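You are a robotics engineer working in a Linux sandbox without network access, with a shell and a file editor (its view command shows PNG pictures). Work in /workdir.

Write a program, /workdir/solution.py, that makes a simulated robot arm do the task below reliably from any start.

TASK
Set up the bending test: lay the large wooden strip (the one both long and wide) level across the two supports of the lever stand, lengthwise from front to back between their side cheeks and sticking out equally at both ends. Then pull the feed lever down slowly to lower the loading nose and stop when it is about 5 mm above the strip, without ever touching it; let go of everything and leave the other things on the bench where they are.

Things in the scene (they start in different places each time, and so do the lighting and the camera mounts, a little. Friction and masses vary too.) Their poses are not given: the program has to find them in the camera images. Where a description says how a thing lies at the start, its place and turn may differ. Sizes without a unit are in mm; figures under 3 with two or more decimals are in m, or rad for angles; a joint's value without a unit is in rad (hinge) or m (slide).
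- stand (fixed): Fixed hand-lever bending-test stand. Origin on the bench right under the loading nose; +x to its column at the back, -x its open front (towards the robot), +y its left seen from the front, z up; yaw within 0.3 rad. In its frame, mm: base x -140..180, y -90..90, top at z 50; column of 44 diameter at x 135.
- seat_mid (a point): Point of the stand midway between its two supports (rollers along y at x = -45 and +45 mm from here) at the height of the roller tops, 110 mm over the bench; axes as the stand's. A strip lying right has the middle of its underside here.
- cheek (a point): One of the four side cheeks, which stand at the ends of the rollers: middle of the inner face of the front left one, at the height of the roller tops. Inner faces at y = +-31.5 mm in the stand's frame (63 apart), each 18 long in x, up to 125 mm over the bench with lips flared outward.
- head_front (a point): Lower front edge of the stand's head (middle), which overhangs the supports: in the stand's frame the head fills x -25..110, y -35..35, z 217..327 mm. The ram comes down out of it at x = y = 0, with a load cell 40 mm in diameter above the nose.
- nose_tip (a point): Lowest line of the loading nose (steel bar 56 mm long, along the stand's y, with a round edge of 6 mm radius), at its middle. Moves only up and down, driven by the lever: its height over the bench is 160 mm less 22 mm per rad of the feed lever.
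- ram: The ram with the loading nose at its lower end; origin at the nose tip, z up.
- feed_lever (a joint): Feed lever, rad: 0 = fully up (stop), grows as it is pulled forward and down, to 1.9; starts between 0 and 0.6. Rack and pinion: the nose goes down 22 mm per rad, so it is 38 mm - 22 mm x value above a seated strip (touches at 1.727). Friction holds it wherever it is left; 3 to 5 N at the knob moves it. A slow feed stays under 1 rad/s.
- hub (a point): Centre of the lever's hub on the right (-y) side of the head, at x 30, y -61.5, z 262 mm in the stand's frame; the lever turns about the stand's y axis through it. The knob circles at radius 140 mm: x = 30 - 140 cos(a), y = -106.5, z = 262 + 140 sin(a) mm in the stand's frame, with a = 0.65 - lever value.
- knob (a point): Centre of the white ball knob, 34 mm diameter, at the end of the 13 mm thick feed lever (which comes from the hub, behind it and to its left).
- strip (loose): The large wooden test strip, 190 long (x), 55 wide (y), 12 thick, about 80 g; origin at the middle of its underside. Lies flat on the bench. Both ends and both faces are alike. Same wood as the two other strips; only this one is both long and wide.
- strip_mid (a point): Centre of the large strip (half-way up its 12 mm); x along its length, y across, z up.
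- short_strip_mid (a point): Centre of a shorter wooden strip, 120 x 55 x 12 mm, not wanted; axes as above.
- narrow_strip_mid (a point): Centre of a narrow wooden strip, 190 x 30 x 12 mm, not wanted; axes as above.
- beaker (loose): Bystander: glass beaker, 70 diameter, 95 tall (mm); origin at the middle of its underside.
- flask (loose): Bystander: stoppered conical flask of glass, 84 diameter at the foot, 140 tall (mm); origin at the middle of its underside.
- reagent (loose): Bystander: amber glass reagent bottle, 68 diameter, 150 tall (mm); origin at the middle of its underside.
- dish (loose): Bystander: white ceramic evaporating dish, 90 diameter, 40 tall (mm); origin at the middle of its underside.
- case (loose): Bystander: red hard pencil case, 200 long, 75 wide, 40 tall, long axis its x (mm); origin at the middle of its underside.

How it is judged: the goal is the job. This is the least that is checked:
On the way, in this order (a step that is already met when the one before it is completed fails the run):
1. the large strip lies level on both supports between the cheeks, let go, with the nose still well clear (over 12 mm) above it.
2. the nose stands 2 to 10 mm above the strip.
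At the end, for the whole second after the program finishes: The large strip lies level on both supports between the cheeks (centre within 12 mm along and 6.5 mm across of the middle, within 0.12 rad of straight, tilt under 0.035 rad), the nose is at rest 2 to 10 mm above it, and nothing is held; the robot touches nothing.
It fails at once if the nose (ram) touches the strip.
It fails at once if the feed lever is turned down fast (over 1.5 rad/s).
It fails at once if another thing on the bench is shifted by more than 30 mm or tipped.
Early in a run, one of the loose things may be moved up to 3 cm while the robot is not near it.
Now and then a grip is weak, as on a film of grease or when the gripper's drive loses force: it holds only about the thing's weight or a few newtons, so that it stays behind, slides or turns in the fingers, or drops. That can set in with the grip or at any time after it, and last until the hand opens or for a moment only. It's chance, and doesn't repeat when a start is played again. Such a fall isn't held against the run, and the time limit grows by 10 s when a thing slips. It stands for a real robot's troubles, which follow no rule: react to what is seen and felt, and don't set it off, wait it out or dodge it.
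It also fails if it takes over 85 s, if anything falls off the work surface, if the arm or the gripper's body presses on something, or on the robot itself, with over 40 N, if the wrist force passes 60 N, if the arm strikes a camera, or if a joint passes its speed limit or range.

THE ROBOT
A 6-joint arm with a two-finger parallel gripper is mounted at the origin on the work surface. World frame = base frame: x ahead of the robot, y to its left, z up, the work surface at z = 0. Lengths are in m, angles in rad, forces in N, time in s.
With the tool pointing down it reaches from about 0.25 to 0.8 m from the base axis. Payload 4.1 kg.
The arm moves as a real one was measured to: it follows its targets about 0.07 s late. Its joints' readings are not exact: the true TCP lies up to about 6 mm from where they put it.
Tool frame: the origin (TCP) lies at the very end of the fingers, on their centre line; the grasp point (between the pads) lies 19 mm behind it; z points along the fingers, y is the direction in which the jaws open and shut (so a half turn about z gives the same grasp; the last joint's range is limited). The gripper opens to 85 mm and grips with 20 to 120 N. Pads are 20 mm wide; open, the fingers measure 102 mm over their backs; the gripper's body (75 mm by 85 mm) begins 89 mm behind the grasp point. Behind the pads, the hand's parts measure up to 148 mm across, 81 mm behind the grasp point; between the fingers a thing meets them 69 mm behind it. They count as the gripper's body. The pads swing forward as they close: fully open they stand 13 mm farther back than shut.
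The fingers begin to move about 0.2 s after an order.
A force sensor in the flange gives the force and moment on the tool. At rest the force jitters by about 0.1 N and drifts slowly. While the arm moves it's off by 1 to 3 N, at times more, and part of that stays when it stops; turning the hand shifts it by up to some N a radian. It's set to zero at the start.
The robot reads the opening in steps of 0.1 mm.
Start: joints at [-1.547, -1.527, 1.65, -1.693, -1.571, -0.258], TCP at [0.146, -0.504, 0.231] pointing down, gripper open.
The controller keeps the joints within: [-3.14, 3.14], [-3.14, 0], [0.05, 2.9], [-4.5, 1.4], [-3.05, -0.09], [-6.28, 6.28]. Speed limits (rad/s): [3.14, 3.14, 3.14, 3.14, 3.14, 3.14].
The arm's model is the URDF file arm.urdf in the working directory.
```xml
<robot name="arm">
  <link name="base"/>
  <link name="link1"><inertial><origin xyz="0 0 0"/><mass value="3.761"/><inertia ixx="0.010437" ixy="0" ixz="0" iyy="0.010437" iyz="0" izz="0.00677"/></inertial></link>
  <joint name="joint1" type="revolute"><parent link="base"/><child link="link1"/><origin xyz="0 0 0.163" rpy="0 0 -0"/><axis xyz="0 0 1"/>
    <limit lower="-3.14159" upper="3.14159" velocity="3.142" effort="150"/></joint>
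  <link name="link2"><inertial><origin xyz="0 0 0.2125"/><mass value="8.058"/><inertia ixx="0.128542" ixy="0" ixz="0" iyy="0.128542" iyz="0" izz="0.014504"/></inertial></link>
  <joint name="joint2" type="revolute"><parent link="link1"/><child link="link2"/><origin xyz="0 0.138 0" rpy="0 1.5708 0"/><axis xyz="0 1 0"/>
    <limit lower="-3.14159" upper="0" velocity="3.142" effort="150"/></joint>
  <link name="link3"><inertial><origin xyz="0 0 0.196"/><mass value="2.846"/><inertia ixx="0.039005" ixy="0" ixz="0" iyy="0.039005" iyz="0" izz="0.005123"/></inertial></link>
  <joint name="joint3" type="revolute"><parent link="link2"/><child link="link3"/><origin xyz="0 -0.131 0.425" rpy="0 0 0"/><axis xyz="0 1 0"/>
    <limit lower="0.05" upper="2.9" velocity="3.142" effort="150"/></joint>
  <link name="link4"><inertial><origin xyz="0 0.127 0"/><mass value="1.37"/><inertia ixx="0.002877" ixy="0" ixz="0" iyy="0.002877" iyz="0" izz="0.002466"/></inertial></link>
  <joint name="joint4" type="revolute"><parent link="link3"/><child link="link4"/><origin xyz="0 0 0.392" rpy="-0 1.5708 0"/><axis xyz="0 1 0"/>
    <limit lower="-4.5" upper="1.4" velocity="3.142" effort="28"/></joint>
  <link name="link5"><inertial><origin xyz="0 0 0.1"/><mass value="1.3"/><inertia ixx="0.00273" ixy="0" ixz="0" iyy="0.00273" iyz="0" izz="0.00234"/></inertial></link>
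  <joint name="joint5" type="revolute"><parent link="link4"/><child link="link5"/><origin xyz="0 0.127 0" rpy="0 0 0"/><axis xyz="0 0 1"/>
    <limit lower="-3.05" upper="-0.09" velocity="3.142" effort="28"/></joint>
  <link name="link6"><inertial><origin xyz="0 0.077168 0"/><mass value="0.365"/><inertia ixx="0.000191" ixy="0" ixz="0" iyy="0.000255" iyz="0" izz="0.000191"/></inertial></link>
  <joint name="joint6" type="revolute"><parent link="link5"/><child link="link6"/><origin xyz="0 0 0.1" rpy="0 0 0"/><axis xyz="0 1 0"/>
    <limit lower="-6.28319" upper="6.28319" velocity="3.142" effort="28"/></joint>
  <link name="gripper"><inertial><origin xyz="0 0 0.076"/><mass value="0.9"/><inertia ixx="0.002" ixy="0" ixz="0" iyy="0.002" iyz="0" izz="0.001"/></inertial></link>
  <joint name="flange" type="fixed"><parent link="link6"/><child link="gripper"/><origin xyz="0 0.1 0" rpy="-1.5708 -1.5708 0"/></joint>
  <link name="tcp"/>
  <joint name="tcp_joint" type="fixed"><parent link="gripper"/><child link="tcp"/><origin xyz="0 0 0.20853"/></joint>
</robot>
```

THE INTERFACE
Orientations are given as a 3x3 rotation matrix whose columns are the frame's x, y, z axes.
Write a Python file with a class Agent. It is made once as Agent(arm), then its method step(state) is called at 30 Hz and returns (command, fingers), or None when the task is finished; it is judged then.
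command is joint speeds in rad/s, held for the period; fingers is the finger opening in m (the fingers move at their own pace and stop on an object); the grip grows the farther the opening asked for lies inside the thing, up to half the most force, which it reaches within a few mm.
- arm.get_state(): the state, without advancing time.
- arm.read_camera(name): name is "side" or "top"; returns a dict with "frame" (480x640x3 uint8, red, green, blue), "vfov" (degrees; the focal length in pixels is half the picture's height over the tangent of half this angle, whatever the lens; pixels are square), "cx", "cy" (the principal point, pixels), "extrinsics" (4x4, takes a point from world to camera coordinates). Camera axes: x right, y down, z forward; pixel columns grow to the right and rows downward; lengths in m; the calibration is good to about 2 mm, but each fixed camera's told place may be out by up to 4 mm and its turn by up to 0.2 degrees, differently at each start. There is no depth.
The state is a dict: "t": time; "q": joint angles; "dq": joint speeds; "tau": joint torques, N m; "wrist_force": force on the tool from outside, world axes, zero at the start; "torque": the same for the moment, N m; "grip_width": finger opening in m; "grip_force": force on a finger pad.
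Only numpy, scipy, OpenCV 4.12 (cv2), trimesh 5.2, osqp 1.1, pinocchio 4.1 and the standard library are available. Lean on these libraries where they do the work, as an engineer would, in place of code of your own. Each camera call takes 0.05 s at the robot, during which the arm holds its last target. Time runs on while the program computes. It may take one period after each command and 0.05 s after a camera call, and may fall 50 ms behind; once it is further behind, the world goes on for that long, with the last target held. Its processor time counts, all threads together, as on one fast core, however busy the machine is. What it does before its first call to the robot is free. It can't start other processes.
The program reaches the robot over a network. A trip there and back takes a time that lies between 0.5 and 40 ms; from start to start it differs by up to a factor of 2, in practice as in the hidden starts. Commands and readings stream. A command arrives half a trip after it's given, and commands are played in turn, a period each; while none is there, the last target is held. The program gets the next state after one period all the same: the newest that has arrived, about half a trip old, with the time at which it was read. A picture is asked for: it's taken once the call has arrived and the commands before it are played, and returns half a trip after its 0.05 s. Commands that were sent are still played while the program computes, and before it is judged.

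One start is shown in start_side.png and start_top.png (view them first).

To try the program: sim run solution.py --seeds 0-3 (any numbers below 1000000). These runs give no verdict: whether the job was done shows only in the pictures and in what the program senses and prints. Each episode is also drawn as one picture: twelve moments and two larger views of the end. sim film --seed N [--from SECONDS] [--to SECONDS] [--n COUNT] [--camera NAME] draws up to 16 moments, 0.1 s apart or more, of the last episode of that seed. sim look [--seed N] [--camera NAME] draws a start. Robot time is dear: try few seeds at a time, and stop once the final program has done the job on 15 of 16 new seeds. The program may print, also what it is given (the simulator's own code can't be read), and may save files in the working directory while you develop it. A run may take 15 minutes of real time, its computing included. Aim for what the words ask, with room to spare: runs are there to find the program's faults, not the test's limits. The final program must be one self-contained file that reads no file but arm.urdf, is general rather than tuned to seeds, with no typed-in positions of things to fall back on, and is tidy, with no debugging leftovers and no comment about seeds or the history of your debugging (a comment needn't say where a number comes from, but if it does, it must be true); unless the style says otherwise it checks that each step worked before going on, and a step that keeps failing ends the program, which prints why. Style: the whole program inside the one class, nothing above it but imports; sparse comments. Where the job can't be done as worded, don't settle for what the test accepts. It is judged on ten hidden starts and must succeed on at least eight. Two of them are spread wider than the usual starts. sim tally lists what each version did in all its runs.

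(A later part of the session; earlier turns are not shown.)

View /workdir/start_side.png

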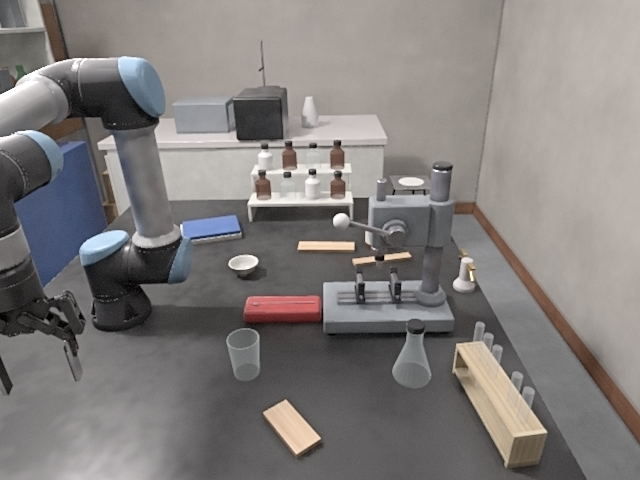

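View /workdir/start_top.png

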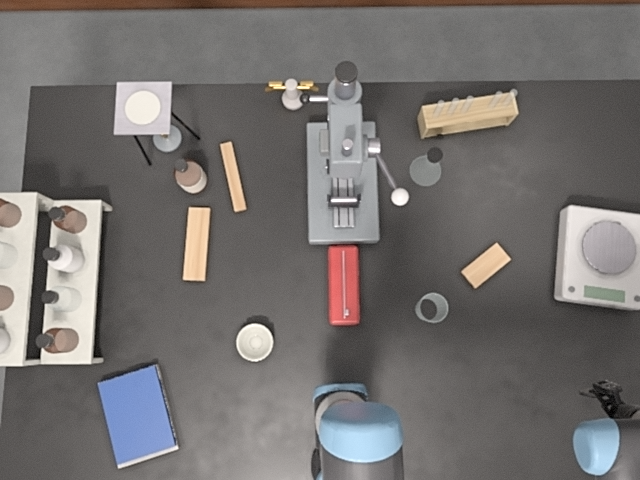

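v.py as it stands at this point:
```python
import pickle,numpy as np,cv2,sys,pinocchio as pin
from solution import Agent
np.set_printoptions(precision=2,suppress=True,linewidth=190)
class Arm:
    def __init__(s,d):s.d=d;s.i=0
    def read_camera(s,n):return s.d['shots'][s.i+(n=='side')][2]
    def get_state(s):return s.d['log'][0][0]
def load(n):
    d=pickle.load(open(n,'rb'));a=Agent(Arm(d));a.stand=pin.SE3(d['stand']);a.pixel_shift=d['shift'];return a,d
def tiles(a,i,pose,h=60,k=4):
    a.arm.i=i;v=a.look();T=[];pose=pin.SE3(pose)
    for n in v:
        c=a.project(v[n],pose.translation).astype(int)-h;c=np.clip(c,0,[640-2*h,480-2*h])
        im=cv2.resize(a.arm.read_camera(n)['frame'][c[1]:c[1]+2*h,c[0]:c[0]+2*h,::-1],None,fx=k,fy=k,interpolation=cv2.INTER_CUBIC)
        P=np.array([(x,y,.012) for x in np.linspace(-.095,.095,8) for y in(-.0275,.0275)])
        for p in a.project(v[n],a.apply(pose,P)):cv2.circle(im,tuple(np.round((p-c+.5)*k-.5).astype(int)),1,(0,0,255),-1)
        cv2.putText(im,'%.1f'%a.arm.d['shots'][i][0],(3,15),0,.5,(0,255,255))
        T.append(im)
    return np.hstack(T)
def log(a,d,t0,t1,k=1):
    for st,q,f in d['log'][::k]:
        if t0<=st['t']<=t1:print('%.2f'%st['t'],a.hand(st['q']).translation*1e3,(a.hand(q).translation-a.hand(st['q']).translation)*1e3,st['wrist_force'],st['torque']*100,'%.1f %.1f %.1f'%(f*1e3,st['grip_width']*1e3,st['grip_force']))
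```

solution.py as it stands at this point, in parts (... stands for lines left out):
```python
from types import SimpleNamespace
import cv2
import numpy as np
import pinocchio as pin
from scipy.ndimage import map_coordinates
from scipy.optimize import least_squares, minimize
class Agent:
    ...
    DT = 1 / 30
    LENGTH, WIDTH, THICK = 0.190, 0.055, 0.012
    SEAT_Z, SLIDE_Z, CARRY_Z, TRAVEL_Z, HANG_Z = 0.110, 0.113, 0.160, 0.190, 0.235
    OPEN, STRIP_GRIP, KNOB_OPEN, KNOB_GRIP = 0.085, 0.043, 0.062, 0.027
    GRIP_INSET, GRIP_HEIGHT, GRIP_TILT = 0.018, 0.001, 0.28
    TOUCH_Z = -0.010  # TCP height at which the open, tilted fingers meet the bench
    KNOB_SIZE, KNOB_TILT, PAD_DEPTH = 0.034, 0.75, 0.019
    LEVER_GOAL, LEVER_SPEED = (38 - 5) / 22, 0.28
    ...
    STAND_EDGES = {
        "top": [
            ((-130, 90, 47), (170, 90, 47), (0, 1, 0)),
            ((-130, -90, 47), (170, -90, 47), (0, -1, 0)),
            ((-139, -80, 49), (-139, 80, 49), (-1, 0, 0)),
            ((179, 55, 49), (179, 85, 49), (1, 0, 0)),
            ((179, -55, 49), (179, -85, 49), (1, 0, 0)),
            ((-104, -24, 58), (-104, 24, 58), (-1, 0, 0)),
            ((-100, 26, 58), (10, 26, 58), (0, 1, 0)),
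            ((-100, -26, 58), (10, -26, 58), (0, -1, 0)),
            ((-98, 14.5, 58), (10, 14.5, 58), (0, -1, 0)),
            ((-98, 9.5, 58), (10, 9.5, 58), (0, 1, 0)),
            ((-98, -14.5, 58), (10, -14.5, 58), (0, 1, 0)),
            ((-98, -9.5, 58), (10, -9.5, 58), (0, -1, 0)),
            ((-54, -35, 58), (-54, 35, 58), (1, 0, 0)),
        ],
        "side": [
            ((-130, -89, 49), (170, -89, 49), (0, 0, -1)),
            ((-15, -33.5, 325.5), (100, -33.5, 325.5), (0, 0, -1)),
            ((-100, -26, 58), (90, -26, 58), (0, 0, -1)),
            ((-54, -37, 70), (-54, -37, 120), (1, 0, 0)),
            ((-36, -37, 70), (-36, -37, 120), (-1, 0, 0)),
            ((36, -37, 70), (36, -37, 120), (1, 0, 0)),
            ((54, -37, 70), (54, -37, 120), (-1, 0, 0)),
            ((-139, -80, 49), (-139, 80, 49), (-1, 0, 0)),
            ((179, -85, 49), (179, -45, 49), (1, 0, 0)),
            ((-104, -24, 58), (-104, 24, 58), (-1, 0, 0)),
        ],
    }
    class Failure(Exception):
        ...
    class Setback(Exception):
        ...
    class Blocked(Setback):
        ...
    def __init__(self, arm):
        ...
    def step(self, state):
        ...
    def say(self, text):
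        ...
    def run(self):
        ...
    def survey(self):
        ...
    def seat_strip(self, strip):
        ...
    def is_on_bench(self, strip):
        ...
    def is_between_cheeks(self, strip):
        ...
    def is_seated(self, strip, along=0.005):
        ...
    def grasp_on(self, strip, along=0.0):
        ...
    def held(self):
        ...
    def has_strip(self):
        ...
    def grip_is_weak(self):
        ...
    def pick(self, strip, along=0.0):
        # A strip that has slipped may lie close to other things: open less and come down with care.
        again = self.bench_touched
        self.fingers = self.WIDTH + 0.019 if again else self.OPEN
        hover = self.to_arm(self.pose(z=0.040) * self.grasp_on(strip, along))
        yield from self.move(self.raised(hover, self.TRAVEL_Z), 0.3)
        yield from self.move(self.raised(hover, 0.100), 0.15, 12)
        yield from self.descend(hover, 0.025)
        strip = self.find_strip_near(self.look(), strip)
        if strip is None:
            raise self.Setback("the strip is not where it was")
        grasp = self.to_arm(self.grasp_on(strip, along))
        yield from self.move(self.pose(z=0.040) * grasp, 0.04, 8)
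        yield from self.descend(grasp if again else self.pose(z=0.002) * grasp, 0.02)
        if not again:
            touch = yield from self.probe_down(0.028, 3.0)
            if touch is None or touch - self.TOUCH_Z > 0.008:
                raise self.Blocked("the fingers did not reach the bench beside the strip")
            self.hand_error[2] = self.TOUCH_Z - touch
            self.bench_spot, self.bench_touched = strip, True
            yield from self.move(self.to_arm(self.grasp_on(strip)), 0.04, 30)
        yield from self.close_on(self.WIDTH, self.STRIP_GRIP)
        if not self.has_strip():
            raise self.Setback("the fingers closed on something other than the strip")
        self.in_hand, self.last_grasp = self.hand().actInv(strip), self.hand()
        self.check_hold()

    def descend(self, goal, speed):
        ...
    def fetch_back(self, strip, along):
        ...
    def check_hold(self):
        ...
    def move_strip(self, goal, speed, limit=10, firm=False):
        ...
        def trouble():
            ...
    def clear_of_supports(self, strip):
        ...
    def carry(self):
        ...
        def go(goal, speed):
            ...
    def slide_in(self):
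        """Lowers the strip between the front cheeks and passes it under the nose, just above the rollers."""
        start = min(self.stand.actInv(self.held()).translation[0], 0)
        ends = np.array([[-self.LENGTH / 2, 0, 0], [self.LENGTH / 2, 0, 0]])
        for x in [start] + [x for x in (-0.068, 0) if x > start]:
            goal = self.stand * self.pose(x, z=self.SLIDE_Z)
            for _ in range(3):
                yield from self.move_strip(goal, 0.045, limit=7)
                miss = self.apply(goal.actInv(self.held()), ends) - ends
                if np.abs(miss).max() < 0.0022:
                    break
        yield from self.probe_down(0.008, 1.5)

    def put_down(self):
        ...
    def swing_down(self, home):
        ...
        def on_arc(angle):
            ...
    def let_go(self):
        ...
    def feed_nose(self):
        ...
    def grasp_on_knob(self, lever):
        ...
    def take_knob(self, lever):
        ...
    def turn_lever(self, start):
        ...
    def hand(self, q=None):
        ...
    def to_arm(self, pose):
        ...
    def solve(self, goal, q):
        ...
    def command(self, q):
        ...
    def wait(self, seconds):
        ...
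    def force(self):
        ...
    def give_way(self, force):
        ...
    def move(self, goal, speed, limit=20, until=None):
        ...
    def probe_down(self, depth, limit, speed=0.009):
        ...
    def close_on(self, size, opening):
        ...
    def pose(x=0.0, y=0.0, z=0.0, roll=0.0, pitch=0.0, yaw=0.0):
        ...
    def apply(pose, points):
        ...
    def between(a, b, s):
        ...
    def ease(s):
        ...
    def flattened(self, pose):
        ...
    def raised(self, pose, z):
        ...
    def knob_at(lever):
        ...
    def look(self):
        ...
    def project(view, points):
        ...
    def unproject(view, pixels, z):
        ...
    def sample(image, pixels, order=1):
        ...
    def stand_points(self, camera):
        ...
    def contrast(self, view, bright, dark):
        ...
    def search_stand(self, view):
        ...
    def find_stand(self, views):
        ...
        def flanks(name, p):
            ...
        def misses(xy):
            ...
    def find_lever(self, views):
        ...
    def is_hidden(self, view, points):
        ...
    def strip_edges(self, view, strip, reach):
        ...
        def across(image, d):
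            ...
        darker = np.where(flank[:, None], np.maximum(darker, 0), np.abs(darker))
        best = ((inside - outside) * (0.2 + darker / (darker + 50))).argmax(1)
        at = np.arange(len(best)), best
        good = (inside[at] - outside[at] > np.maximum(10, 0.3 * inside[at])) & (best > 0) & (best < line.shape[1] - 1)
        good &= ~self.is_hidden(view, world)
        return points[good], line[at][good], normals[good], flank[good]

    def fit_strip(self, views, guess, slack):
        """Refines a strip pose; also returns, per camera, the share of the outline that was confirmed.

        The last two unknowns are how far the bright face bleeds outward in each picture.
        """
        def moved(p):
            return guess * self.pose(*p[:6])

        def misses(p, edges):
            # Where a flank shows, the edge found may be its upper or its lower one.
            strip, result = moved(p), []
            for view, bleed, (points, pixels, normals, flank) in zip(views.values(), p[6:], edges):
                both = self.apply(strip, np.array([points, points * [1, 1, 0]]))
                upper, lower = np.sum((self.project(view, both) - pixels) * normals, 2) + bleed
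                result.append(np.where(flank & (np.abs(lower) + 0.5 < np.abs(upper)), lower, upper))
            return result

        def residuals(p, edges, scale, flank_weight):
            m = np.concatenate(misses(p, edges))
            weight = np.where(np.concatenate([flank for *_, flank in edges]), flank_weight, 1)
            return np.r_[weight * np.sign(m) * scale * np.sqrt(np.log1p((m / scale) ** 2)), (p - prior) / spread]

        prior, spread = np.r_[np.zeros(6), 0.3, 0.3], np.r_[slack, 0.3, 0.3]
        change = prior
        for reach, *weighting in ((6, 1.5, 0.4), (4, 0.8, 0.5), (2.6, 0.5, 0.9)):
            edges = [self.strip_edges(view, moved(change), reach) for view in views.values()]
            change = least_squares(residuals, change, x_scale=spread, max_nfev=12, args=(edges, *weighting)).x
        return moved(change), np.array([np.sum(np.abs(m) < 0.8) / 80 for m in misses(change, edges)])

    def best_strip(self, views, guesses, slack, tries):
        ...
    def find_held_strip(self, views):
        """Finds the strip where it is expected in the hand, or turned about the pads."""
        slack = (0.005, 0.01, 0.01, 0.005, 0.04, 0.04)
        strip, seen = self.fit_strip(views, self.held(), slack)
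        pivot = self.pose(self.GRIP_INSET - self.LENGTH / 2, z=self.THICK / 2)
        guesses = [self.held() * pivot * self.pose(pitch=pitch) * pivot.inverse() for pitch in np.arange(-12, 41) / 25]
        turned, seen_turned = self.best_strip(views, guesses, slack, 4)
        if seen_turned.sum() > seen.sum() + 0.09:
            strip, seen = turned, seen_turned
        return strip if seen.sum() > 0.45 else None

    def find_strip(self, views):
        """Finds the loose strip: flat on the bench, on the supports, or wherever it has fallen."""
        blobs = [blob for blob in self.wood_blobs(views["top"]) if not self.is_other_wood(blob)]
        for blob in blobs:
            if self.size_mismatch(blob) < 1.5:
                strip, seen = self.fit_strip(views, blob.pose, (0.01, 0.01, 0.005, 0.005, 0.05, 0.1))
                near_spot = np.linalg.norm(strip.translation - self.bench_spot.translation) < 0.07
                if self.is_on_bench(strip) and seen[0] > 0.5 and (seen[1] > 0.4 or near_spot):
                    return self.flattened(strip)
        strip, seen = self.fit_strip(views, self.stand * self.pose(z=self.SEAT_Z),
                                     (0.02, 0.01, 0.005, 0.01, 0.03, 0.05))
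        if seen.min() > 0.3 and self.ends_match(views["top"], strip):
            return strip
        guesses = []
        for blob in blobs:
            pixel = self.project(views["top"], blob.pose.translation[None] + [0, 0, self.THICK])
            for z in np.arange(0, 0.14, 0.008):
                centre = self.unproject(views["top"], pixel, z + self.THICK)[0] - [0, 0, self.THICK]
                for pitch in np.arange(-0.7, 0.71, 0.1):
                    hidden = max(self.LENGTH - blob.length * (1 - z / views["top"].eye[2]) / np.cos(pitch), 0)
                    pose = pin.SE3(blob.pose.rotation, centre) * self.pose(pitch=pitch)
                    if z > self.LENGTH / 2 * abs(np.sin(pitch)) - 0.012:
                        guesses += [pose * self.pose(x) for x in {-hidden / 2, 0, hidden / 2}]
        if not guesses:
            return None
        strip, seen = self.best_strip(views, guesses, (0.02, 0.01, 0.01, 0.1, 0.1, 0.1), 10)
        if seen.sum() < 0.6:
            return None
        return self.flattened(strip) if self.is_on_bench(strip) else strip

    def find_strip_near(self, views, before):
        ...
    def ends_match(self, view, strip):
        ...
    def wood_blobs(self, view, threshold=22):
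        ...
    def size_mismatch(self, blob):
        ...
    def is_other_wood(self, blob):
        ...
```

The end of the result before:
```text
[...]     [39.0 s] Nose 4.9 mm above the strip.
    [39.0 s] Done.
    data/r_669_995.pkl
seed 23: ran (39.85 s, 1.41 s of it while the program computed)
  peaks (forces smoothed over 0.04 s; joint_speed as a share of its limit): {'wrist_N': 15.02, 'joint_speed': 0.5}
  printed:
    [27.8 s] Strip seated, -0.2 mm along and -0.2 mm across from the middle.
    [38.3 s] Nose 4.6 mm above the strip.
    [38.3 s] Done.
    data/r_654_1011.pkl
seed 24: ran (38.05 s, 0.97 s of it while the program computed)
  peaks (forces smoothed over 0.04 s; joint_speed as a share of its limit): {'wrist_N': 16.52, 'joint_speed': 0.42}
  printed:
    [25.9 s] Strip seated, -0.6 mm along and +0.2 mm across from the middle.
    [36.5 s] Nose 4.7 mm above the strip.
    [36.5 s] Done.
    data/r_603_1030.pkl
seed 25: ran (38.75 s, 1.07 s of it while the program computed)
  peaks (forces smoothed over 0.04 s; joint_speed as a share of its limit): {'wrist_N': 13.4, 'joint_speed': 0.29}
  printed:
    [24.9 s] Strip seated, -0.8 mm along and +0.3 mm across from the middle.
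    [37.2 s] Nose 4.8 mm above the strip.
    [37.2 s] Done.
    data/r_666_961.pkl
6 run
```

```bash
cd /workdir; python - <<'E'
from v import *
import glob
np.set_printoptions(precision=1);T=[]
for n in('650_1051','640_991','669_995','654_1011','603_1030','666_961'):
  a,d=load(f'data/r_{n}.pkl');F={}
  for i,g,r in d['fits']:F.setdefault(i,g)
  print(n)
  for i in list(F)[1:]:
    a.arm.i=i;a.q=d['shots'][i][3]
    s,seen=a.fit_strip(a.look(),pin.SE3(F[i]),(0.005,0.01,0.01,0.005,0.04,0.04));r=a.stand.actInv(s)
    if n=='650_1051':
        print('%.1f'%d['shots'][i][0],r.translation*1e3,pin.rpy.matrixToRpy(r.rotation)*1e3,s.actInv(a.hand()).translation*1e3,seen*100);T.append(tiles(a,i,s.homogeneous))
    else:print((seen*100).astype(int),end='')
  print(r.translation*1e3,pin.rpy.matrixToRpy(r.rotation)*1e3)
T=T[-6:]
cv2.imwrite('pics/a.png',np.hstack([np.vstack(T[:3]),np.vstack(T[3:])]))
E
```

View /workdir/pics/a.png

```text
650_1051
11.7 [  -7.5 -483.5   -1.6] [  0.7   0.3 767.1] [-77.6   0.3   2.4] [75.  68.8]
12.5 [  -8.2 -482.9   32. ] [  1.1   2.5 764.1] [-77.5  -0.8   3.7] [75. 75.]
13.7 [  -7.9 -483.1  160.6] [  1.9   4.4 764.1] [-77.6  -0.5   3. ] [75.  73.8]
16.7 [-134.7 -153.9  162.7] [ 0.7 -1.6 -0. ] [-74.9  -6.6   0.4] [67.5 67.5]
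18.2 [-128.8    0.8  146.6] [0.4 5.9 4.5] [-73.1  -7.1  -0.7] [72.5 63.7]
19.0 [-118.8    0.1  130.7] [ 0.6 -0.8  1.9] [-72.3  -7.1  -0.4] [66.2 45. ]
19.7 [-118.5    0.1  112.7] [0.5 1.8 1.5] [-72.6  -7.1  -0.2] [68.8 55. ]
21.3 [-66.8   0.2 112.7] [0.5 3.2 1. ] [-73.8  -7.2  -0.1] [45.  53.8]
23.2 [  1.4   1.7 119.9] [  0.6 -98.   57.2] [-76.   -4.6   0.5] [12.5 26.2]
23.9 [  1.3   3.3 119.8] [  0.4 -76.5  45.9] [-78.6  -5.4   2.4] [ 0.  26.2]
27.0 [ -2.2  -0.1 110. ] [  0.4  10.  -30.3] [-240.8  -74.9   97.6] [46.2 77.5]
37.4 [ -2.5  -0.  109.7] [  0.1  15.3 -27.7] [-100.3 -116.5   89.6] [45.  68.8]
[ -2.5  -0.  109.7] [  0.1  15.3 -27.7]
640_991
[70 63][70 43][70 46][72 51][72 38][72 50][73 61][50 58][16 50][45 83][47 45][  0.1   0.5 109.5] [-0.1 10.5 -9.8]
669_995
[75 75][73 71][68 56][73 58][75 67][73 65][70 77][48 76][16 62][48 96][45 58][ -0.1   0.6 107.7] [ 0.4 15.1 -0.4]
654_1011
[72 43][71 43][70 28][67 20][72 73][71 67][71 68][45 52][13 35][15 35][45 68][43 53][ -0.2  -0.1 111.1] [  0.1   9.  -10.4]
603_1030
[75 75][75 72][75 48][66 53][71 61][72 70][71 73][42 70][11 65][47 95][45 87][ -0.6   0.  108.1] [ 0.3  6.3 -6.5]
666_961
[71 76][68 75][66 75][70 70][68 40][67 41][68 46][42 46][13 51][46 80][45 61][ -0.8   0.2 111.7] [-0.   6.1 -7.2]
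```

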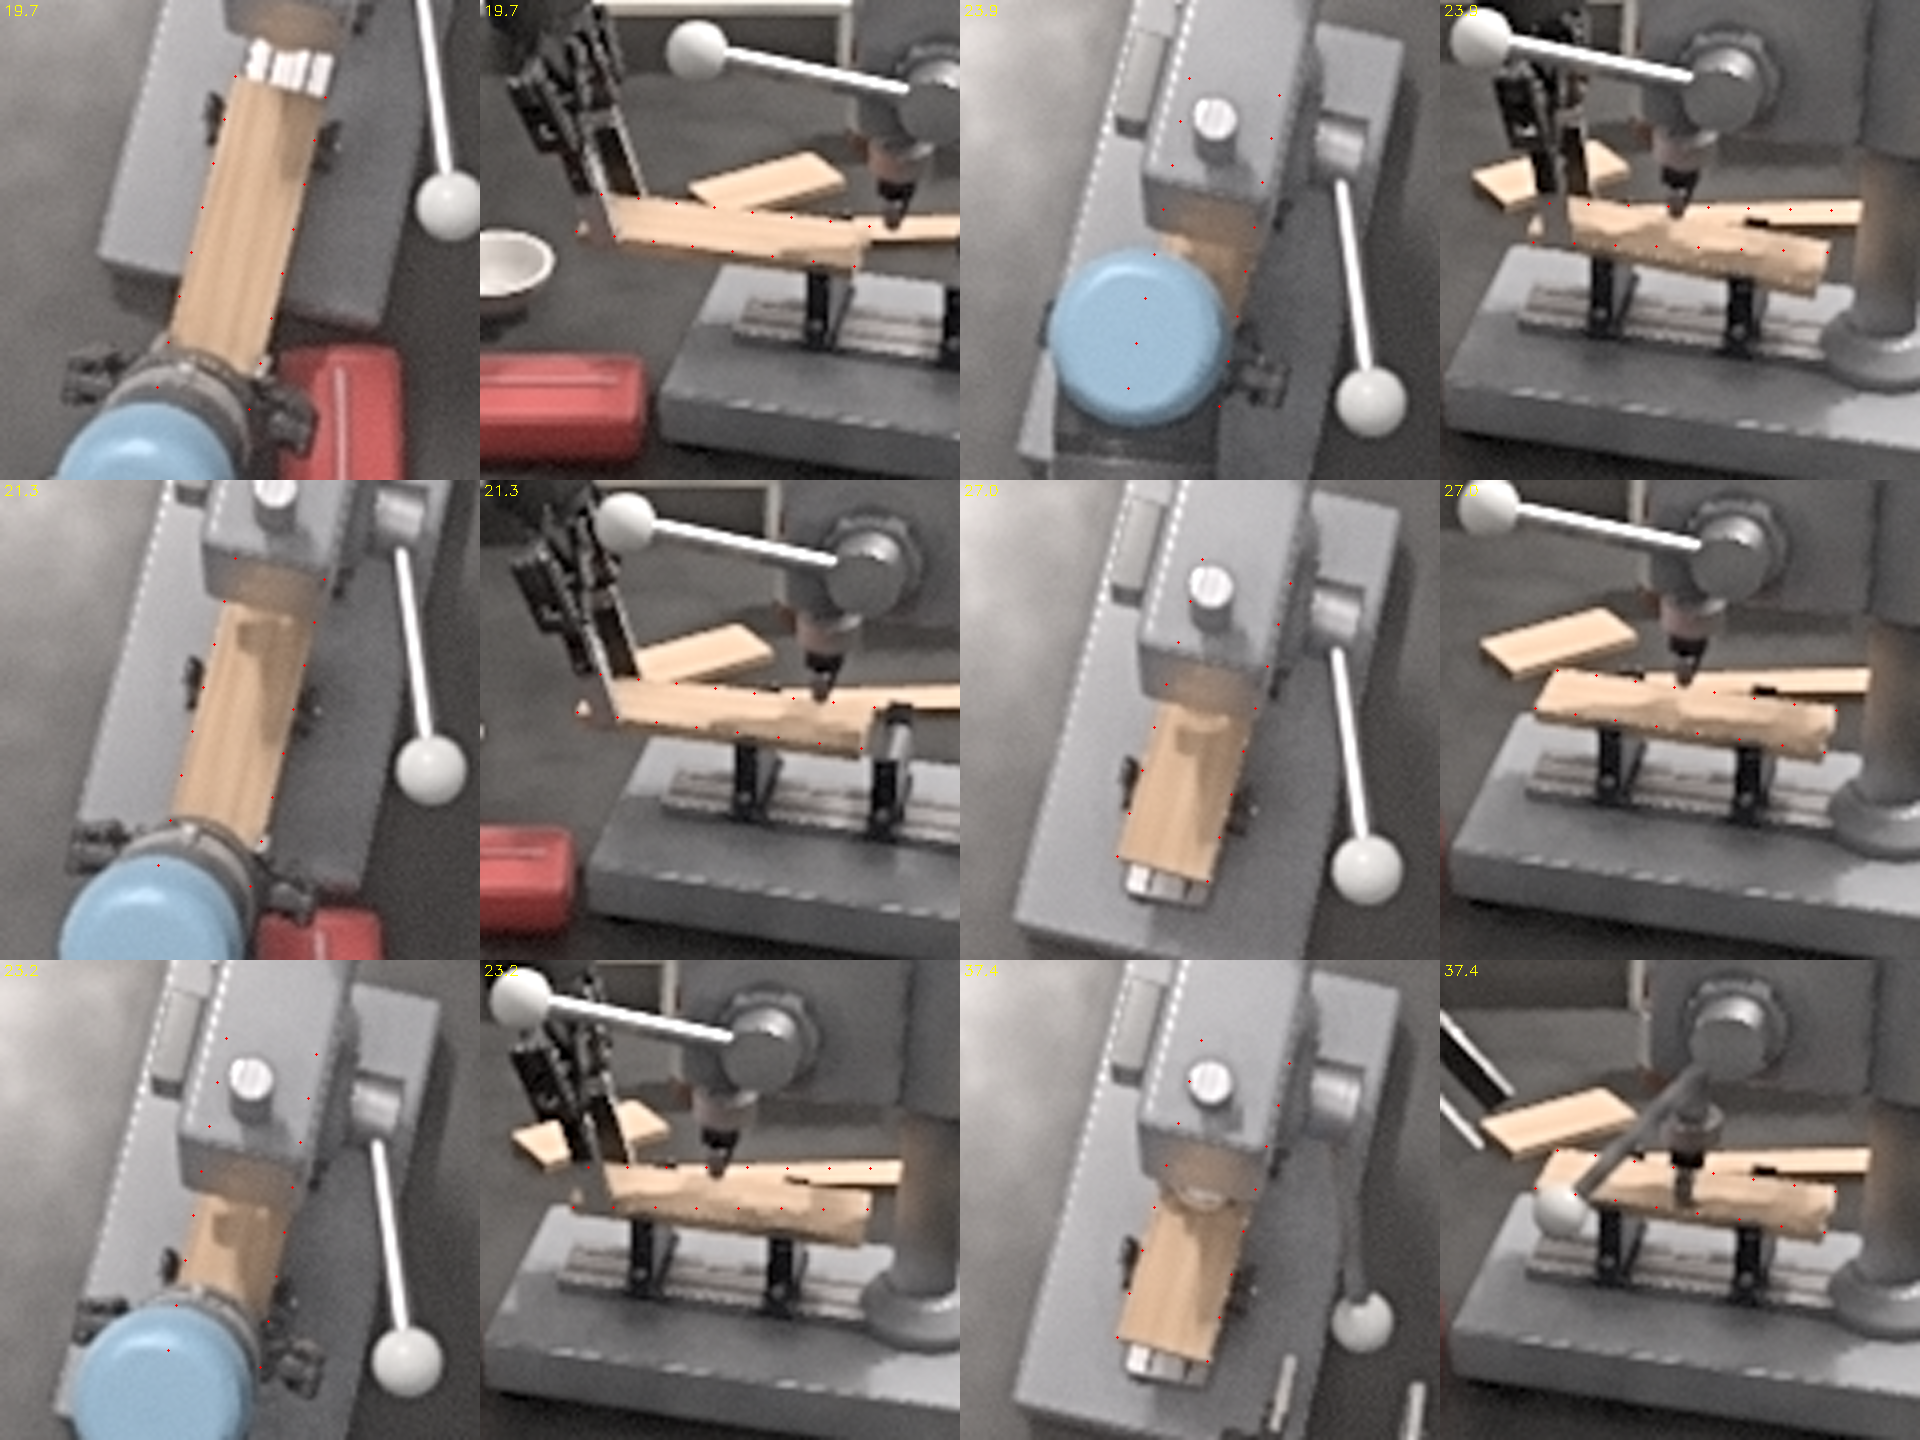

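```bash
cd /workdir; python - <<'E'
s=open('solution.py').read()
def rep(a,b):
    global s
    assert a in s,a
    s=s.replace(a,b)
def swap(a,b,new):
    global s
    i=s.index(a); j=s.index(b,i); s=s[:i]+new+s[j:]
rep('for x in [start] + [x for x in (-0.068, 0) if x > start]:','for x in (start, -0.072) if start < -0.072 else ():')
rep('start = min(self.stand.actInv(self.held()).translation[0], 0)','start = self.stand.actInv(self.held()).translation[0]')
rep('''        yield from self.probe_down(0.008, 1.5)
''','''        # Farther in, hand and head hide too much of the strip to correct by; it is checked once let go.
        seat = self.stand * self.pose(z=self.SLIDE_Z)
        if not (yield from self.move(seat * self.in_hand.inverse(), 0.045, 7, lambda: not self.has_strip())):
            raise self.Setback("the strip has left the fingers")
        yield from self.probe_down(0.008, 1.5)
''')
rep('''self.hand().actInv(strip), self.hand()
        self.check_hold()''','''self.hand().actInv(strip), self.hand()
        if not self.is_between_cheeks(strip):
            self.check_hold()''')
rep('def fit_strip(self, views, guess, slack):','def fit_strip(self, views, guess, slack, first_reach=6):')
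rep('((6, 1.5, 0.4), (4, 0.8, 0.5), (2.6, 0.5, 0.9))','((first_reach, 1.5, 0.4), (min(first_reach, 4), 0.8, 0.5), (2.6, 0.5, 0.9))')
rep('self.fit_strip(views, self.held(), slack)','self.fit_strip(views, self.held(), slack, 3)')
swap('        strip, seen = self.fit_strip(views, self.stand * self.pose(z=self.SEAT_Z),','        guesses = []','''        seat = self.stand * self.pose(z=self.SEAT_Z)
        strip, seen = max((self.fit_strip(views, seat * self.pose(x), (0.02, 0.01, 0.005, 0.01, 0.03, 0.05), 3)
                           for x in (0, -0.01, 0.01)), key=lambda fit: fit[1].sum())
        if seen.min() > 0.25 and self.ends_match(views["top"], strip):
            return strip
''')
open('solution.py','w').write(s)
E
python - <<'E'
from v import *
np.set_printoptions(precision=1)
for n in('650_1051','640_991','669_995','654_1011','603_1030','666_961'):
  a,d=load(f'data/r_{n}.pkl');F={}
  for i,g,r in d['fits']:F.setdefault(i,g)
  a.arm.i=2;B=sorted(a.wood_blobs(a.look()['top']),key=a.size_mismatch);a.other_wood=B[1:];a.bench_spot=B[0].pose
  print(n,[round(a.size_mismatch(b),2) for b in B])
  for i in list(F)[1:]:
    a.arm.i=i;a.q=d['shots'][i][3]
    if i in list(F)[-2:]:
        s=a.find_strip(a.look());r=a.stand.actInv(s);print('\n  ',a.is_seated(s),r.translation*1e3,pin.rpy.matrixToRpy(r.rotation)*1e3,end='');continue
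    if a.in_hand is None:a.in_hand=a.hand().actInv(pin.SE3(F[i]))
    s=a.find_held_strip(a.look());r=a.held().actInv(s);a.in_hand=a.hand().actInv(s)
    print('%.0f/%.0f'%(np.linalg.norm(r.translation)*1e3,np.linalg.norm(pin.log3(r.rotation))*1e3),end=' ')
  print()
E
sed -n 1,420p solution.py; awk 'length>120' solution.py
```

```text
650_1051 [0.04, 2.22, 2.33, 3.87, 3.92, 4.29]
2/2 2/4 1/2 7/2 2/7 1/2 0/2 1/5 1/5 6/70 
   True [ -2.3  -0.2 110.1] [  1.6   9.  -32.2]
   True [ -2.5  -0.2 109.7] [  0.1  11.7 -30.7]
640_991 [0.02, 2.16, 2.31, 3.64, 3.66, 4.51]
0/5 1/2 1/7 8/83 2/17 0/2 0/5 1/12 1/17 
   True [ -0.2   0.7 109.1] [ 2.  14.3 -0.2]
   True [  0.    0.4 109.6] [ -0.6  11.  -11.2]
669_995 [0.05, 2.08, 2.32, 3.87, 3.98]
4/28 1/10 1/5 5/4 1/8 0/1 0/6 1/5 1/1 
   True [ -0.2   0.4 107.5] [ 1.9  8.2 -1.9]
   True [ -0.2   0.3 107.9] [ 1.5 12.3 -3.7]
654_1011 [0.01, 2.18, 2.36, 3.92, 3.97, 4.29]
5/6 1/4 2/21 3/12 3/3 0/4 0/5 2/1 2/16 0/20 
   True [ -0.2  -0.2 111.3] [  1.4   5.4 -12.5]
   True [ -0.2  -0.2 111. ] [  0.7   5.9 -12. ]
603_1030 [0.22, 2.09, 2.33, 4.32, 4.42]
4/21 1/5 1/3 5/2 2/3 0/4 0/6 1/1 0/2 
   True [ -0.6   0.2 108.1] [ 2.5  0.3 -4.5]
   True [ -0.5  -0.1 108.2] [ 0.9  5.6 -8.2]
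666_961 [0.16, 1.96, 2.35]
3/35 1/9 0/3 3/7 2/1 0/6 0/3 1/5 1/1 
   True [ -0.8   0.3 111.5] [ 1.3  4.6 -6.1]
   True [ -0.8   0.2 111.5] [ 0.4  5.6 -7.2]
from types import SimpleNamespace

import cv2
import numpy as np
import pinocchio as pin
from scipy.ndimage import map_coordinates
from scipy.optimize import least_squares, minimize


class Agent:
    """Seats the large strip in the bending stand, then feeds the nose down to 5 mm above it.

    Poses are pinocchio SE3. Those of things are as the cameras see them, those of the hand as
    the joints put it. The motion routines are generators that yield one command per period.
    """

    DT = 1 / 30
    LENGTH, WIDTH, THICK = 0.190, 0.055, 0.012
    SEAT_Z, SLIDE_Z, CARRY_Z, TRAVEL_Z, HANG_Z = 0.110, 0.113, 0.160, 0.190, 0.235
    OPEN, STRIP_GRIP, KNOB_OPEN, KNOB_GRIP = 0.085, 0.043, 0.062, 0.027
    GRIP_INSET, GRIP_HEIGHT, GRIP_TILT = 0.018, 0.001, 0.28
    TOUCH_Z = -0.010  # TCP height at which the open, tilted fingers meet the bench
    KNOB_SIZE, KNOB_TILT, PAD_DEPTH = 0.034, 0.75, 0.019
    LEVER_GOAL, LEVER_SPEED = (38 - 5) / 22, 0.28

    # Stand edges in mm: two ends, and the direction in which the picture gets darker.
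    STAND_EDGES = {
        "top": [
            ((-130, 90, 47), (170, 90, 47), (0, 1, 0)),
            ((-130, -90, 47), (170, -90, 47), (0, -1, 0)),
            ((-139, -80, 49), (-139, 80, 49), (-1, 0, 0)),
            ((179, 55, 49), (179, 85, 49), (1, 0, 0)),
            ((179, -55, 49), (179, -85, 49), (1, 0, 0)),
            ((-104, -24, 58), (-104, 24, 58), (-1, 0, 0)),
            ((-100, 26, 58), (10, 26, 58), (0, 1, 0)),
            ((-100, -26, 58), (10, -26, 58), (0, -1, 0)),
            ((-98, 14.5, 58), (10, 14.5, 58), (0, -1, 0)),
            ((-98, 9.5, 58), (10, 9.5, 58), (0, 1, 0)),
            ((-98, -14.5, 58), (10, -14.5, 58), (0, 1, 0)),
            ((-98, -9.5, 58), (10, -9.5, 58), (0, -1, 0)),
            ((-54, -35, 58), (-54, 35, 58), (1, 0, 0)),
        ],
        "side": [
            ((-130, -89, 49), (170, -89, 49), (0, 0, -1)),
            ((-15, -33.5, 325.5), (100, -33.5, 325.5), (0, 0, -1)),
            ((-100, -26, 58), (90, -26, 58), (0, 0, -1)),
            ((-54, -37, 70), (-54, -37, 120), (1, 0, 0)),
            ((-36, -37, 70), (-36, -37, 120), (-1, 0, 0)),
            ((36, -37, 70), (36, -37, 120), (1, 0, 0)),
            ((54, -37, 70), (54, -37, 120), (-1, 0, 0)),
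            ((-139, -80, 49), (-139, 80, 49), (-1, 0, 0)),
            ((179, -85, 49), (179, -45, 49), (1, 0, 0)),
            ((-104, -24, 58), (-104, 24, 58), (-1, 0, 0)),
        ],
    }

    class Failure(Exception):
        """The job cannot go on."""

    class Setback(Exception):
        """A step went wrong and may be tried again."""

    class Blocked(Setback):
        """The fingers cannot get down beside the strip."""

    def __init__(self, arm):
        cv2.setNumThreads(1)
        self.arm = arm
        self.model = pin.buildModelFromUrdf("arm.urdf")
        self.data = self.model.createData()
        self.tcp = self.model.getFrameId("tcp")
        self.pixel_shift = {"top": np.zeros(2), "side": np.zeros(2)}
        self.state = arm.get_state()
        self.q = np.array(self.state["q"], float)
        self.fingers = self.OPEN
        self.stand = None
        self.other_wood = []
        self.bench_spot = None
        self.bench_touched = False
        self.in_hand = None
        self.last_grasp = None
        self.hand_error = np.zeros(3)
        self.force_unloaded = self.force()
        self.job = self.run()

    def step(self, state):
        self.state = state
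        try:
            return next(self.job, None)
        except (self.Failure, self.Setback) as why:
            self.say(f"Giving up: {why}")
            return None

    def say(self, text):
        print(f"[{self.state['t']:4.1f} s] {text}")

    # The job

    def run(self):
        strip = yield from self.survey()
        yield from self.seat_strip(strip)
        yield from self.feed_nose()
        if not self.is_seated(self.find_strip(self.look()), along=0.008):
            raise self.Failure("the strip is no longer seated")
        self.say("Done.")

    def survey(self):
        for threshold in (22, 22, 30, 38, 46, 15):
            if self.stand is None:
                self.stand = self.find_stand(self.look())
            if self.stand is not None:
                blobs = sorted(self.wood_blobs(self.look()["top"], threshold), key=self.size_mismatch)
                if blobs and self.size_mismatch(blobs[0]) < 1:
                    self.other_wood = blobs[1:]
                    self.bench_spot = blobs[0].pose
                    return blobs[0].pose
            yield from self.wait(0.3)
        raise self.Failure(f"the {'stand' if self.stand is None else 'large strip'} is not to be seen")

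    def seat_strip(self, strip):
        blocked = 0
        for _ in range(6):
            try:
                if strip is None:
                    raise self.Setback("the strip is not to be seen")
                if blocked and self.bench_touched and self.is_on_bench(strip):
                    yield from self.fetch_back(strip, 0.110 if blocked % 2 else 0.050)
                    blocked = 0
                else:
                    yield from self.pick(strip)
                    if not self.is_between_cheeks(self.held()):
                        yield from self.carry()
                    yield from self.slide_in()
            except self.Setback as why:
                self.say(f"Setback: {why}")
                blocked += isinstance(why, self.Blocked)
                yield from self.put_down()
            yield from self.let_go()
            strip = self.find_strip(self.look())
            if self.is_seated(strip):
                x, y = self.stand.actInv(strip).translation[:2] * 1000
                self.say(f"Strip seated, {x:+.1f} mm along and {y:+.1f} mm across from the middle.")
                return
        raise self.Failure("the strip could not be seated")

    def is_on_bench(self, strip):
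        return strip.translation[2] < 0.010 and strip.rotation[2, 2] > np.cos(0.08)

    def is_between_cheeks(self, strip):
        local = self.stand.actInv(strip)
        to_roller = (-0.045 - local.translation[0]) / max(local.rotation[0, 0], 0.1)
        _, y, z = self.apply(local, np.array([to_roller, 0, 0]))
        return abs(to_roller) < self.LENGTH / 2 and abs(y) < 0.007 and abs(z - self.SEAT_Z) < 0.007

    def is_seated(self, strip, along=0.005):
        if strip is None:
            return False
        local = (self.stand * self.pose(z=self.SEAT_Z)).actInv(strip)
        errors = np.r_[local.translation, pin.rpy.matrixToRpy(local.rotation)]
        return np.all(np.abs(errors) < [along, 0.0055, 0.0055, 0.1, 0.04, 0.08])

    # Handling the strip

    def grasp_on(self, strip, along=0.0):
        """Hand pose that takes the strip's near end, leaning back to stay clear of the stand's head."""
        tilt = np.clip(self.GRIP_TILT - np.arcsin(strip.rotation[2, 0]), 0.06, 0.5)
        return strip * self.pose(self.GRIP_INSET + along - self.LENGTH / 2, z=self.GRIP_HEIGHT, roll=np.pi, pitch=-tilt)

    def held(self):
        return self.hand() * self.in_hand

    def has_strip(self):
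        return self.STRIP_GRIP + 0.003 < self.state["grip_width"] < self.WIDTH + 0.005

    def grip_is_weak(self):
        return self.state["grip_force"] < 35

    def pick(self, strip, along=0.0):
        # A strip that has slipped may lie close to other things: open less and come down with care.
        again = self.bench_touched
        self.fingers = self.WIDTH + 0.019 if again else self.OPEN
        hover = self.to_arm(self.pose(z=0.040) * self.grasp_on(strip, along))
        yield from self.move(self.raised(hover, self.TRAVEL_Z), 0.3)
        yield from self.move(self.raised(hover, 0.100), 0.15, 12)
        yield from self.descend(hover, 0.025)
        strip = self.find_strip_near(self.look(), strip)
        if strip is None:
            raise self.Setback("the strip is not where it was")
        grasp = self.to_arm(self.grasp_on(strip, along))
        yield from self.move(self.pose(z=0.040) * grasp, 0.04, 8)
        yield from self.descend(grasp if again else self.pose(z=0.002) * grasp, 0.02)
        if not again:
            touch = yield from self.probe_down(0.028, 3.0)
            if touch is None or touch - self.TOUCH_Z > 0.008:
                raise self.Blocked("the fingers did not reach the bench beside the strip")
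            self.hand_error[2] = self.TOUCH_Z - touch
            self.bench_spot, self.bench_touched = strip, True
            yield from self.move(self.to_arm(self.grasp_on(strip)), 0.04, 30)
        yield from self.close_on(self.WIDTH, self.STRIP_GRIP)
        if not self.has_strip():
            raise self.Setback("the fingers closed on something other than the strip")
        self.in_hand, self.last_grasp = self.hand().actInv(strip), self.hand()
        if not self.is_between_cheeks(strip):
            self.check_hold()

    def descend(self, goal, speed):
        depth = self.hand().translation[2] - goal.translation[2]
        if (yield from self.probe_down(depth, 5.0, speed)) is not None:
            raise self.Blocked("something stands in the fingers' way")
        yield from self.wait(0.15)

    def fetch_back(self, strip, along):
        """Takes a hemmed-in strip farther along and lays it where it was first picked up."""
        yield from self.pick(strip, along)
        yield from self.move_strip(self.raised(self.held(), 0.105), 0.08)
        for z, speed in ((0.105, 0.15), (0.012, 0.1)):
            yield from self.move(self.pose(z=z) * self.to_arm(self.grasp_on(self.bench_spot, along)), speed, 10)
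        yield from self.probe_down(0.014, 3.0)

    def check_hold(self):
        """Measures anew how the strip sits in the hand."""
        if not self.has_strip():
            raise self.Setback("the strip has left the fingers")
        strip = self.find_held_strip(self.look())
        if strip is None:
            raise self.Setback("the strip is not to be seen in the hand")
        turned = np.linalg.norm(pin.log3(self.held().actInv(strip).rotation))
        self.in_hand = self.hand().actInv(strip)
        if turned > (0.35 if self.is_between_cheeks(strip) else 0.14):
            raise self.Setback("the strip has turned in the fingers")

    def move_strip(self, goal, speed, limit=10, firm=False):
        """Takes the held strip to `goal` and checks it there; with `firm`, a weak grip stops the move."""
        def trouble():
            return not self.has_strip() or (firm and self.grip_is_weak() and not self.is_between_cheeks(self.held()))

        for _ in range(3):
            arrived = yield from self.move(goal * self.in_hand.inverse(), speed, limit, trouble)
            self.check_hold()
            if arrived:
                return
            if trouble():
                break
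        raise self.Setback("the grip gave way")

    def clear_of_supports(self, strip):
        """The strip's pose, drawn back if need be until its far end is in front of the supports."""
        x, y, _ = self.apply(self.stand.actInv(strip), np.array([self.LENGTH / 2, 0, 0]))
        back = max(x + 0.07, 0) if abs(y) < 0.09 else 0
        return self.pose(*(-back * self.stand.rotation[:, 0])) * strip

    def carry(self):
        """Brings the strip in front of the stand, its far end just above the front cheeks."""
        def go(goal, speed):
            yield from self.move_strip(goal, speed, firm=True)

        if not self.clear_of_supports(self.held()).isApprox(self.held()):
            yield from go(self.pose(z=0.003) * self.held(), 0.03)
            yield from go(self.clear_of_supports(self.held()), 0.08)
        yield from go(self.pose(z=0.035) * self.held(), 0.08)
        yield from go(self.raised(self.held(), self.CARRY_Z), 0.16)
        side = self.stand.actInv(self.held()).translation[1]
        if abs(side) > 0.17:
            yield from go(self.stand * self.pose(-0.132, np.copysign(0.16, side), self.CARRY_Z), 0.16)
        yield from go(self.stand * self.pose(-0.127, z=0.146), 0.14)
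        error = self.grasp_on(self.held()).translation - self.hand().translation
        across = self.stand.rotation[:2, 1]
        self.hand_error[:2] = across * (across @ error[:2])
        yield from self.move_strip(self.stand * self.pose(-0.118, z=0.131), 0.06, limit=7)

    def slide_in(self):
        """Lowers the strip between the front cheeks and passes it under the nose, just above the rollers."""
        start = self.stand.actInv(self.held()).translation[0]
        ends = np.array([[-self.LENGTH / 2, 0, 0], [self.LENGTH / 2, 0, 0]])
        for x in (start, -0.072) if start < -0.072 else ():
            goal = self.stand * self.pose(x, z=self.SLIDE_Z)
            for _ in range(3):
                yield from self.move_strip(goal, 0.045, limit=7)
                miss = self.apply(goal.actInv(self.held()), ends) - ends
                if np.abs(miss).max() < 0.0022:
                    break
        # Farther in, hand and head hide too much of the strip to correct by; it is checked once let go.
        seat = self.stand * self.pose(z=self.SLIDE_Z)
        if not (yield from self.move(seat * self.in_hand.inverse(), 0.045, 7, lambda: not self.has_strip())):
            raise self.Setback("the strip has left the fingers")
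        yield from self.probe_down(0.008, 1.5)

    def put_down(self):
        """Lays down a strip that is still in the fingers, unless the rollers can bear it."""
        if self.in_hand is None or not self.has_strip():
            return
        strip = self.held()
        if self.is_between_cheeks(strip) and self.stand.actInv(strip).translation[0] > -0.04:
            return
        try:
            home = self.last_grasp
            if np.linalg.norm(home.translation - self.hand().translation) > 0.1:
                home = self.to_arm(self.grasp_on(self.bench_spot))
                back = self.clear_of_supports(strip).translation - strip.translation
                yield from self.move(self.pose(*back[:2], 0.003) * self.hand(), 0.06)
                yield from self.move(self.raised(self.hand(), self.HANG_Z), 0.1, 30)
                yield from self.move(self.raised(home, self.HANG_Z), 0.13)
                strip = self.find_held_strip(self.look())
                if not self.has_strip():
                    return
                if strip is None or strip.rotation[2, 0] < -0.55:
                    yield from self.swing_down(home)
            yield from self.move(self.pose(z=0.004) * home, 0.06, 15)
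        except self.Setback as why:
            self.say(f"While putting the strip down: {why}")

    def swing_down(self, home):
        """A steeply hanging strip would jam on its tip, so the hand comes down in an arc about that tip."""
        radius, last = self.LENGTH - self.GRIP_INSET + 0.008, 0.6

        def on_arc(angle):
            ahead = radius * (np.cos(last) - np.cos(angle)) * self.bench_spot.rotation[:2, 0]
            return self.pose(*ahead, radius * np.sin(angle)) * home

        yield from self.move(self.pose(z=0.008) * on_arc(np.pi / 2), 0.1, 12)
        rest, z = self.force(), self.hand().translation[2]
        for angle in np.linspace(np.pi / 2, last, 80):
            push = self.force() - rest
            if np.linalg.norm(push) > 30:
                raise self.Setback("the strip jams")
            z += self.give_way(push)[2] if push[2] > 3 else -0.06 * self.DT * max(np.cos(angle), 0.3)
            yield self.command(self.solve(self.raised(on_arc(angle), z), self.q))
            z = self.hand().translation[2]

    def let_go(self):
        """Opens the hand and takes it out of the cameras' way."""
        self.in_hand = None
        self.fingers = max(self.fingers, self.WIDTH + 0.02)
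        yield from self.wait(0.6)
        yield from self.move(self.hand() * self.pose(z=-0.035), 0.08, 30)
        yield from self.move(self.raised(self.hand(), self.TRAVEL_Z - 0.02), 0.2)
        x, y, _ = self.hand().translation
        yield from self.move(self.pose(yaw=np.arctan2(y, x))
                             * self.pose(0.40, z=0.21, roll=np.pi, pitch=-self.GRIP_TILT), 0.2)

    # Working the lever

    def feed_nose(self):
        for pulls_left in range(5, -1, -1):
            lever = self.find_lever(self.look())
            if lever is None:
                self.say("The knob is not to be seen.")
                yield from self.let_go()
            elif abs(lever - self.LEVER_GOAL) < 0.06:
                self.say(f"Nose {38 - 22 * lever:.1f} mm above the strip.")
                return
            elif pulls_left:
                try:
                    yield from self.take_knob(lever)
                    yield from self.turn_lever(lever)
                except self.Setback as why:
                    self.say(f"Setback: {why}")
                self.fingers = self.KNOB_OPEN
                yield from self.wait(0.6)
                yield from self.move(self.hand() * self.pose(z=-0.08), 0.08, 30)
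        raise self.Failure("the lever could not be set")

    def grasp_on_knob(self, lever):
        knob = self.pose(*self.knob_at(lever), roll=np.pi, pitch=-self.KNOB_TILT)
        return self.to_arm(self.stand * knob * self.pose(z=self.PAD_DEPTH))

    def take_knob(self, lever):
        self.fingers = self.KNOB_OPEN
        grasp = self.grasp_on_knob(lever)
        yield from self.move(grasp * self.pose(z=-0.08), 0.15)
        yield from self.move(grasp, 0.06, 7)
        yield from self.close_on(self.KNOB_SIZE, self.KNOB_GRIP)

    def turn_lever(self, start):
        """Leads the knob along its circle, giving way to forces across it."""
        offset = self.hand().translation - self.grasp_on_knob(start).translation
        rest, width = self.force(), self.state["grip_width"]
        steps = int(max(abs(self.LEVER_GOAL - start) / self.LEVER_SPEED, 1) / self.DT)
        for i in range(1, steps + 1):
            if self.grip_is_weak() or self.state["grip_width"] < width - 0.002:
                raise self.Setback("the knob slipped")
            lever = start + (self.LEVER_GOAL - start) * self.ease(i / steps)
            along = self.stand.rotation @ (self.knob_at(lever + 0.001) - self.knob_at(lever))
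            along /= np.linalg.norm(along)
            force = self.force() - rest
            if np.linalg.norm(force) > 30:
                raise self.Setback("the lever does not give")
            offset += self.give_way(force - along * (along @ force))
            yield self.command(self.solve(self.pose(*offset) * self.grasp_on_knob(lever), self.q))
        yield from self.wait(0.2)

    # Motion

    def hand(self, q=None):
        pin.framesForwardKinematics(self.model, self.data, self.q if q is None else q)
        return self.data.oMf[self.tcp].copy()

    def to_arm(self, pose):
        return self.pose(*-self.hand_error) * pose

    def solve(self, goal, q):
        for _ in range(30):
            error = pin.log6(self.hand(q).actInv(goal)).vector
            if np.linalg.norm(error) < 1e-6:
                if np.all(q > self.model.lowerPositionLimit + 0.03) and np.all(q < self.model.upperPositionLimit - 0.03):
                    return q
                break
            jacobian = pin.computeFrameJacobian(self.model, self.data, q, self.tcp)
            q = q + np.clip(np.linalg.lstsq(jacobian, error, rcond=1e-3)[0], -0.2, 0.2)
        raise self.Setback("a pose is out of the arm's reach")

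    def command(self, q):
        speeds = (q - self.q) / self.DT
        speeds /= max(1, np.abs(speeds).max() / 2.2)
        self.q = self.q + speeds * self.DT
        return speeds, self.fingers

    def wait(self, seconds):
        for _ in range(round(seconds / self.DT)):
            yield self.command(self.q)
                if np.all(q > self.model.lowerPositionLimit + 0.03) and np.all(q < self.model.upperPositionLimit - 0.03):
```

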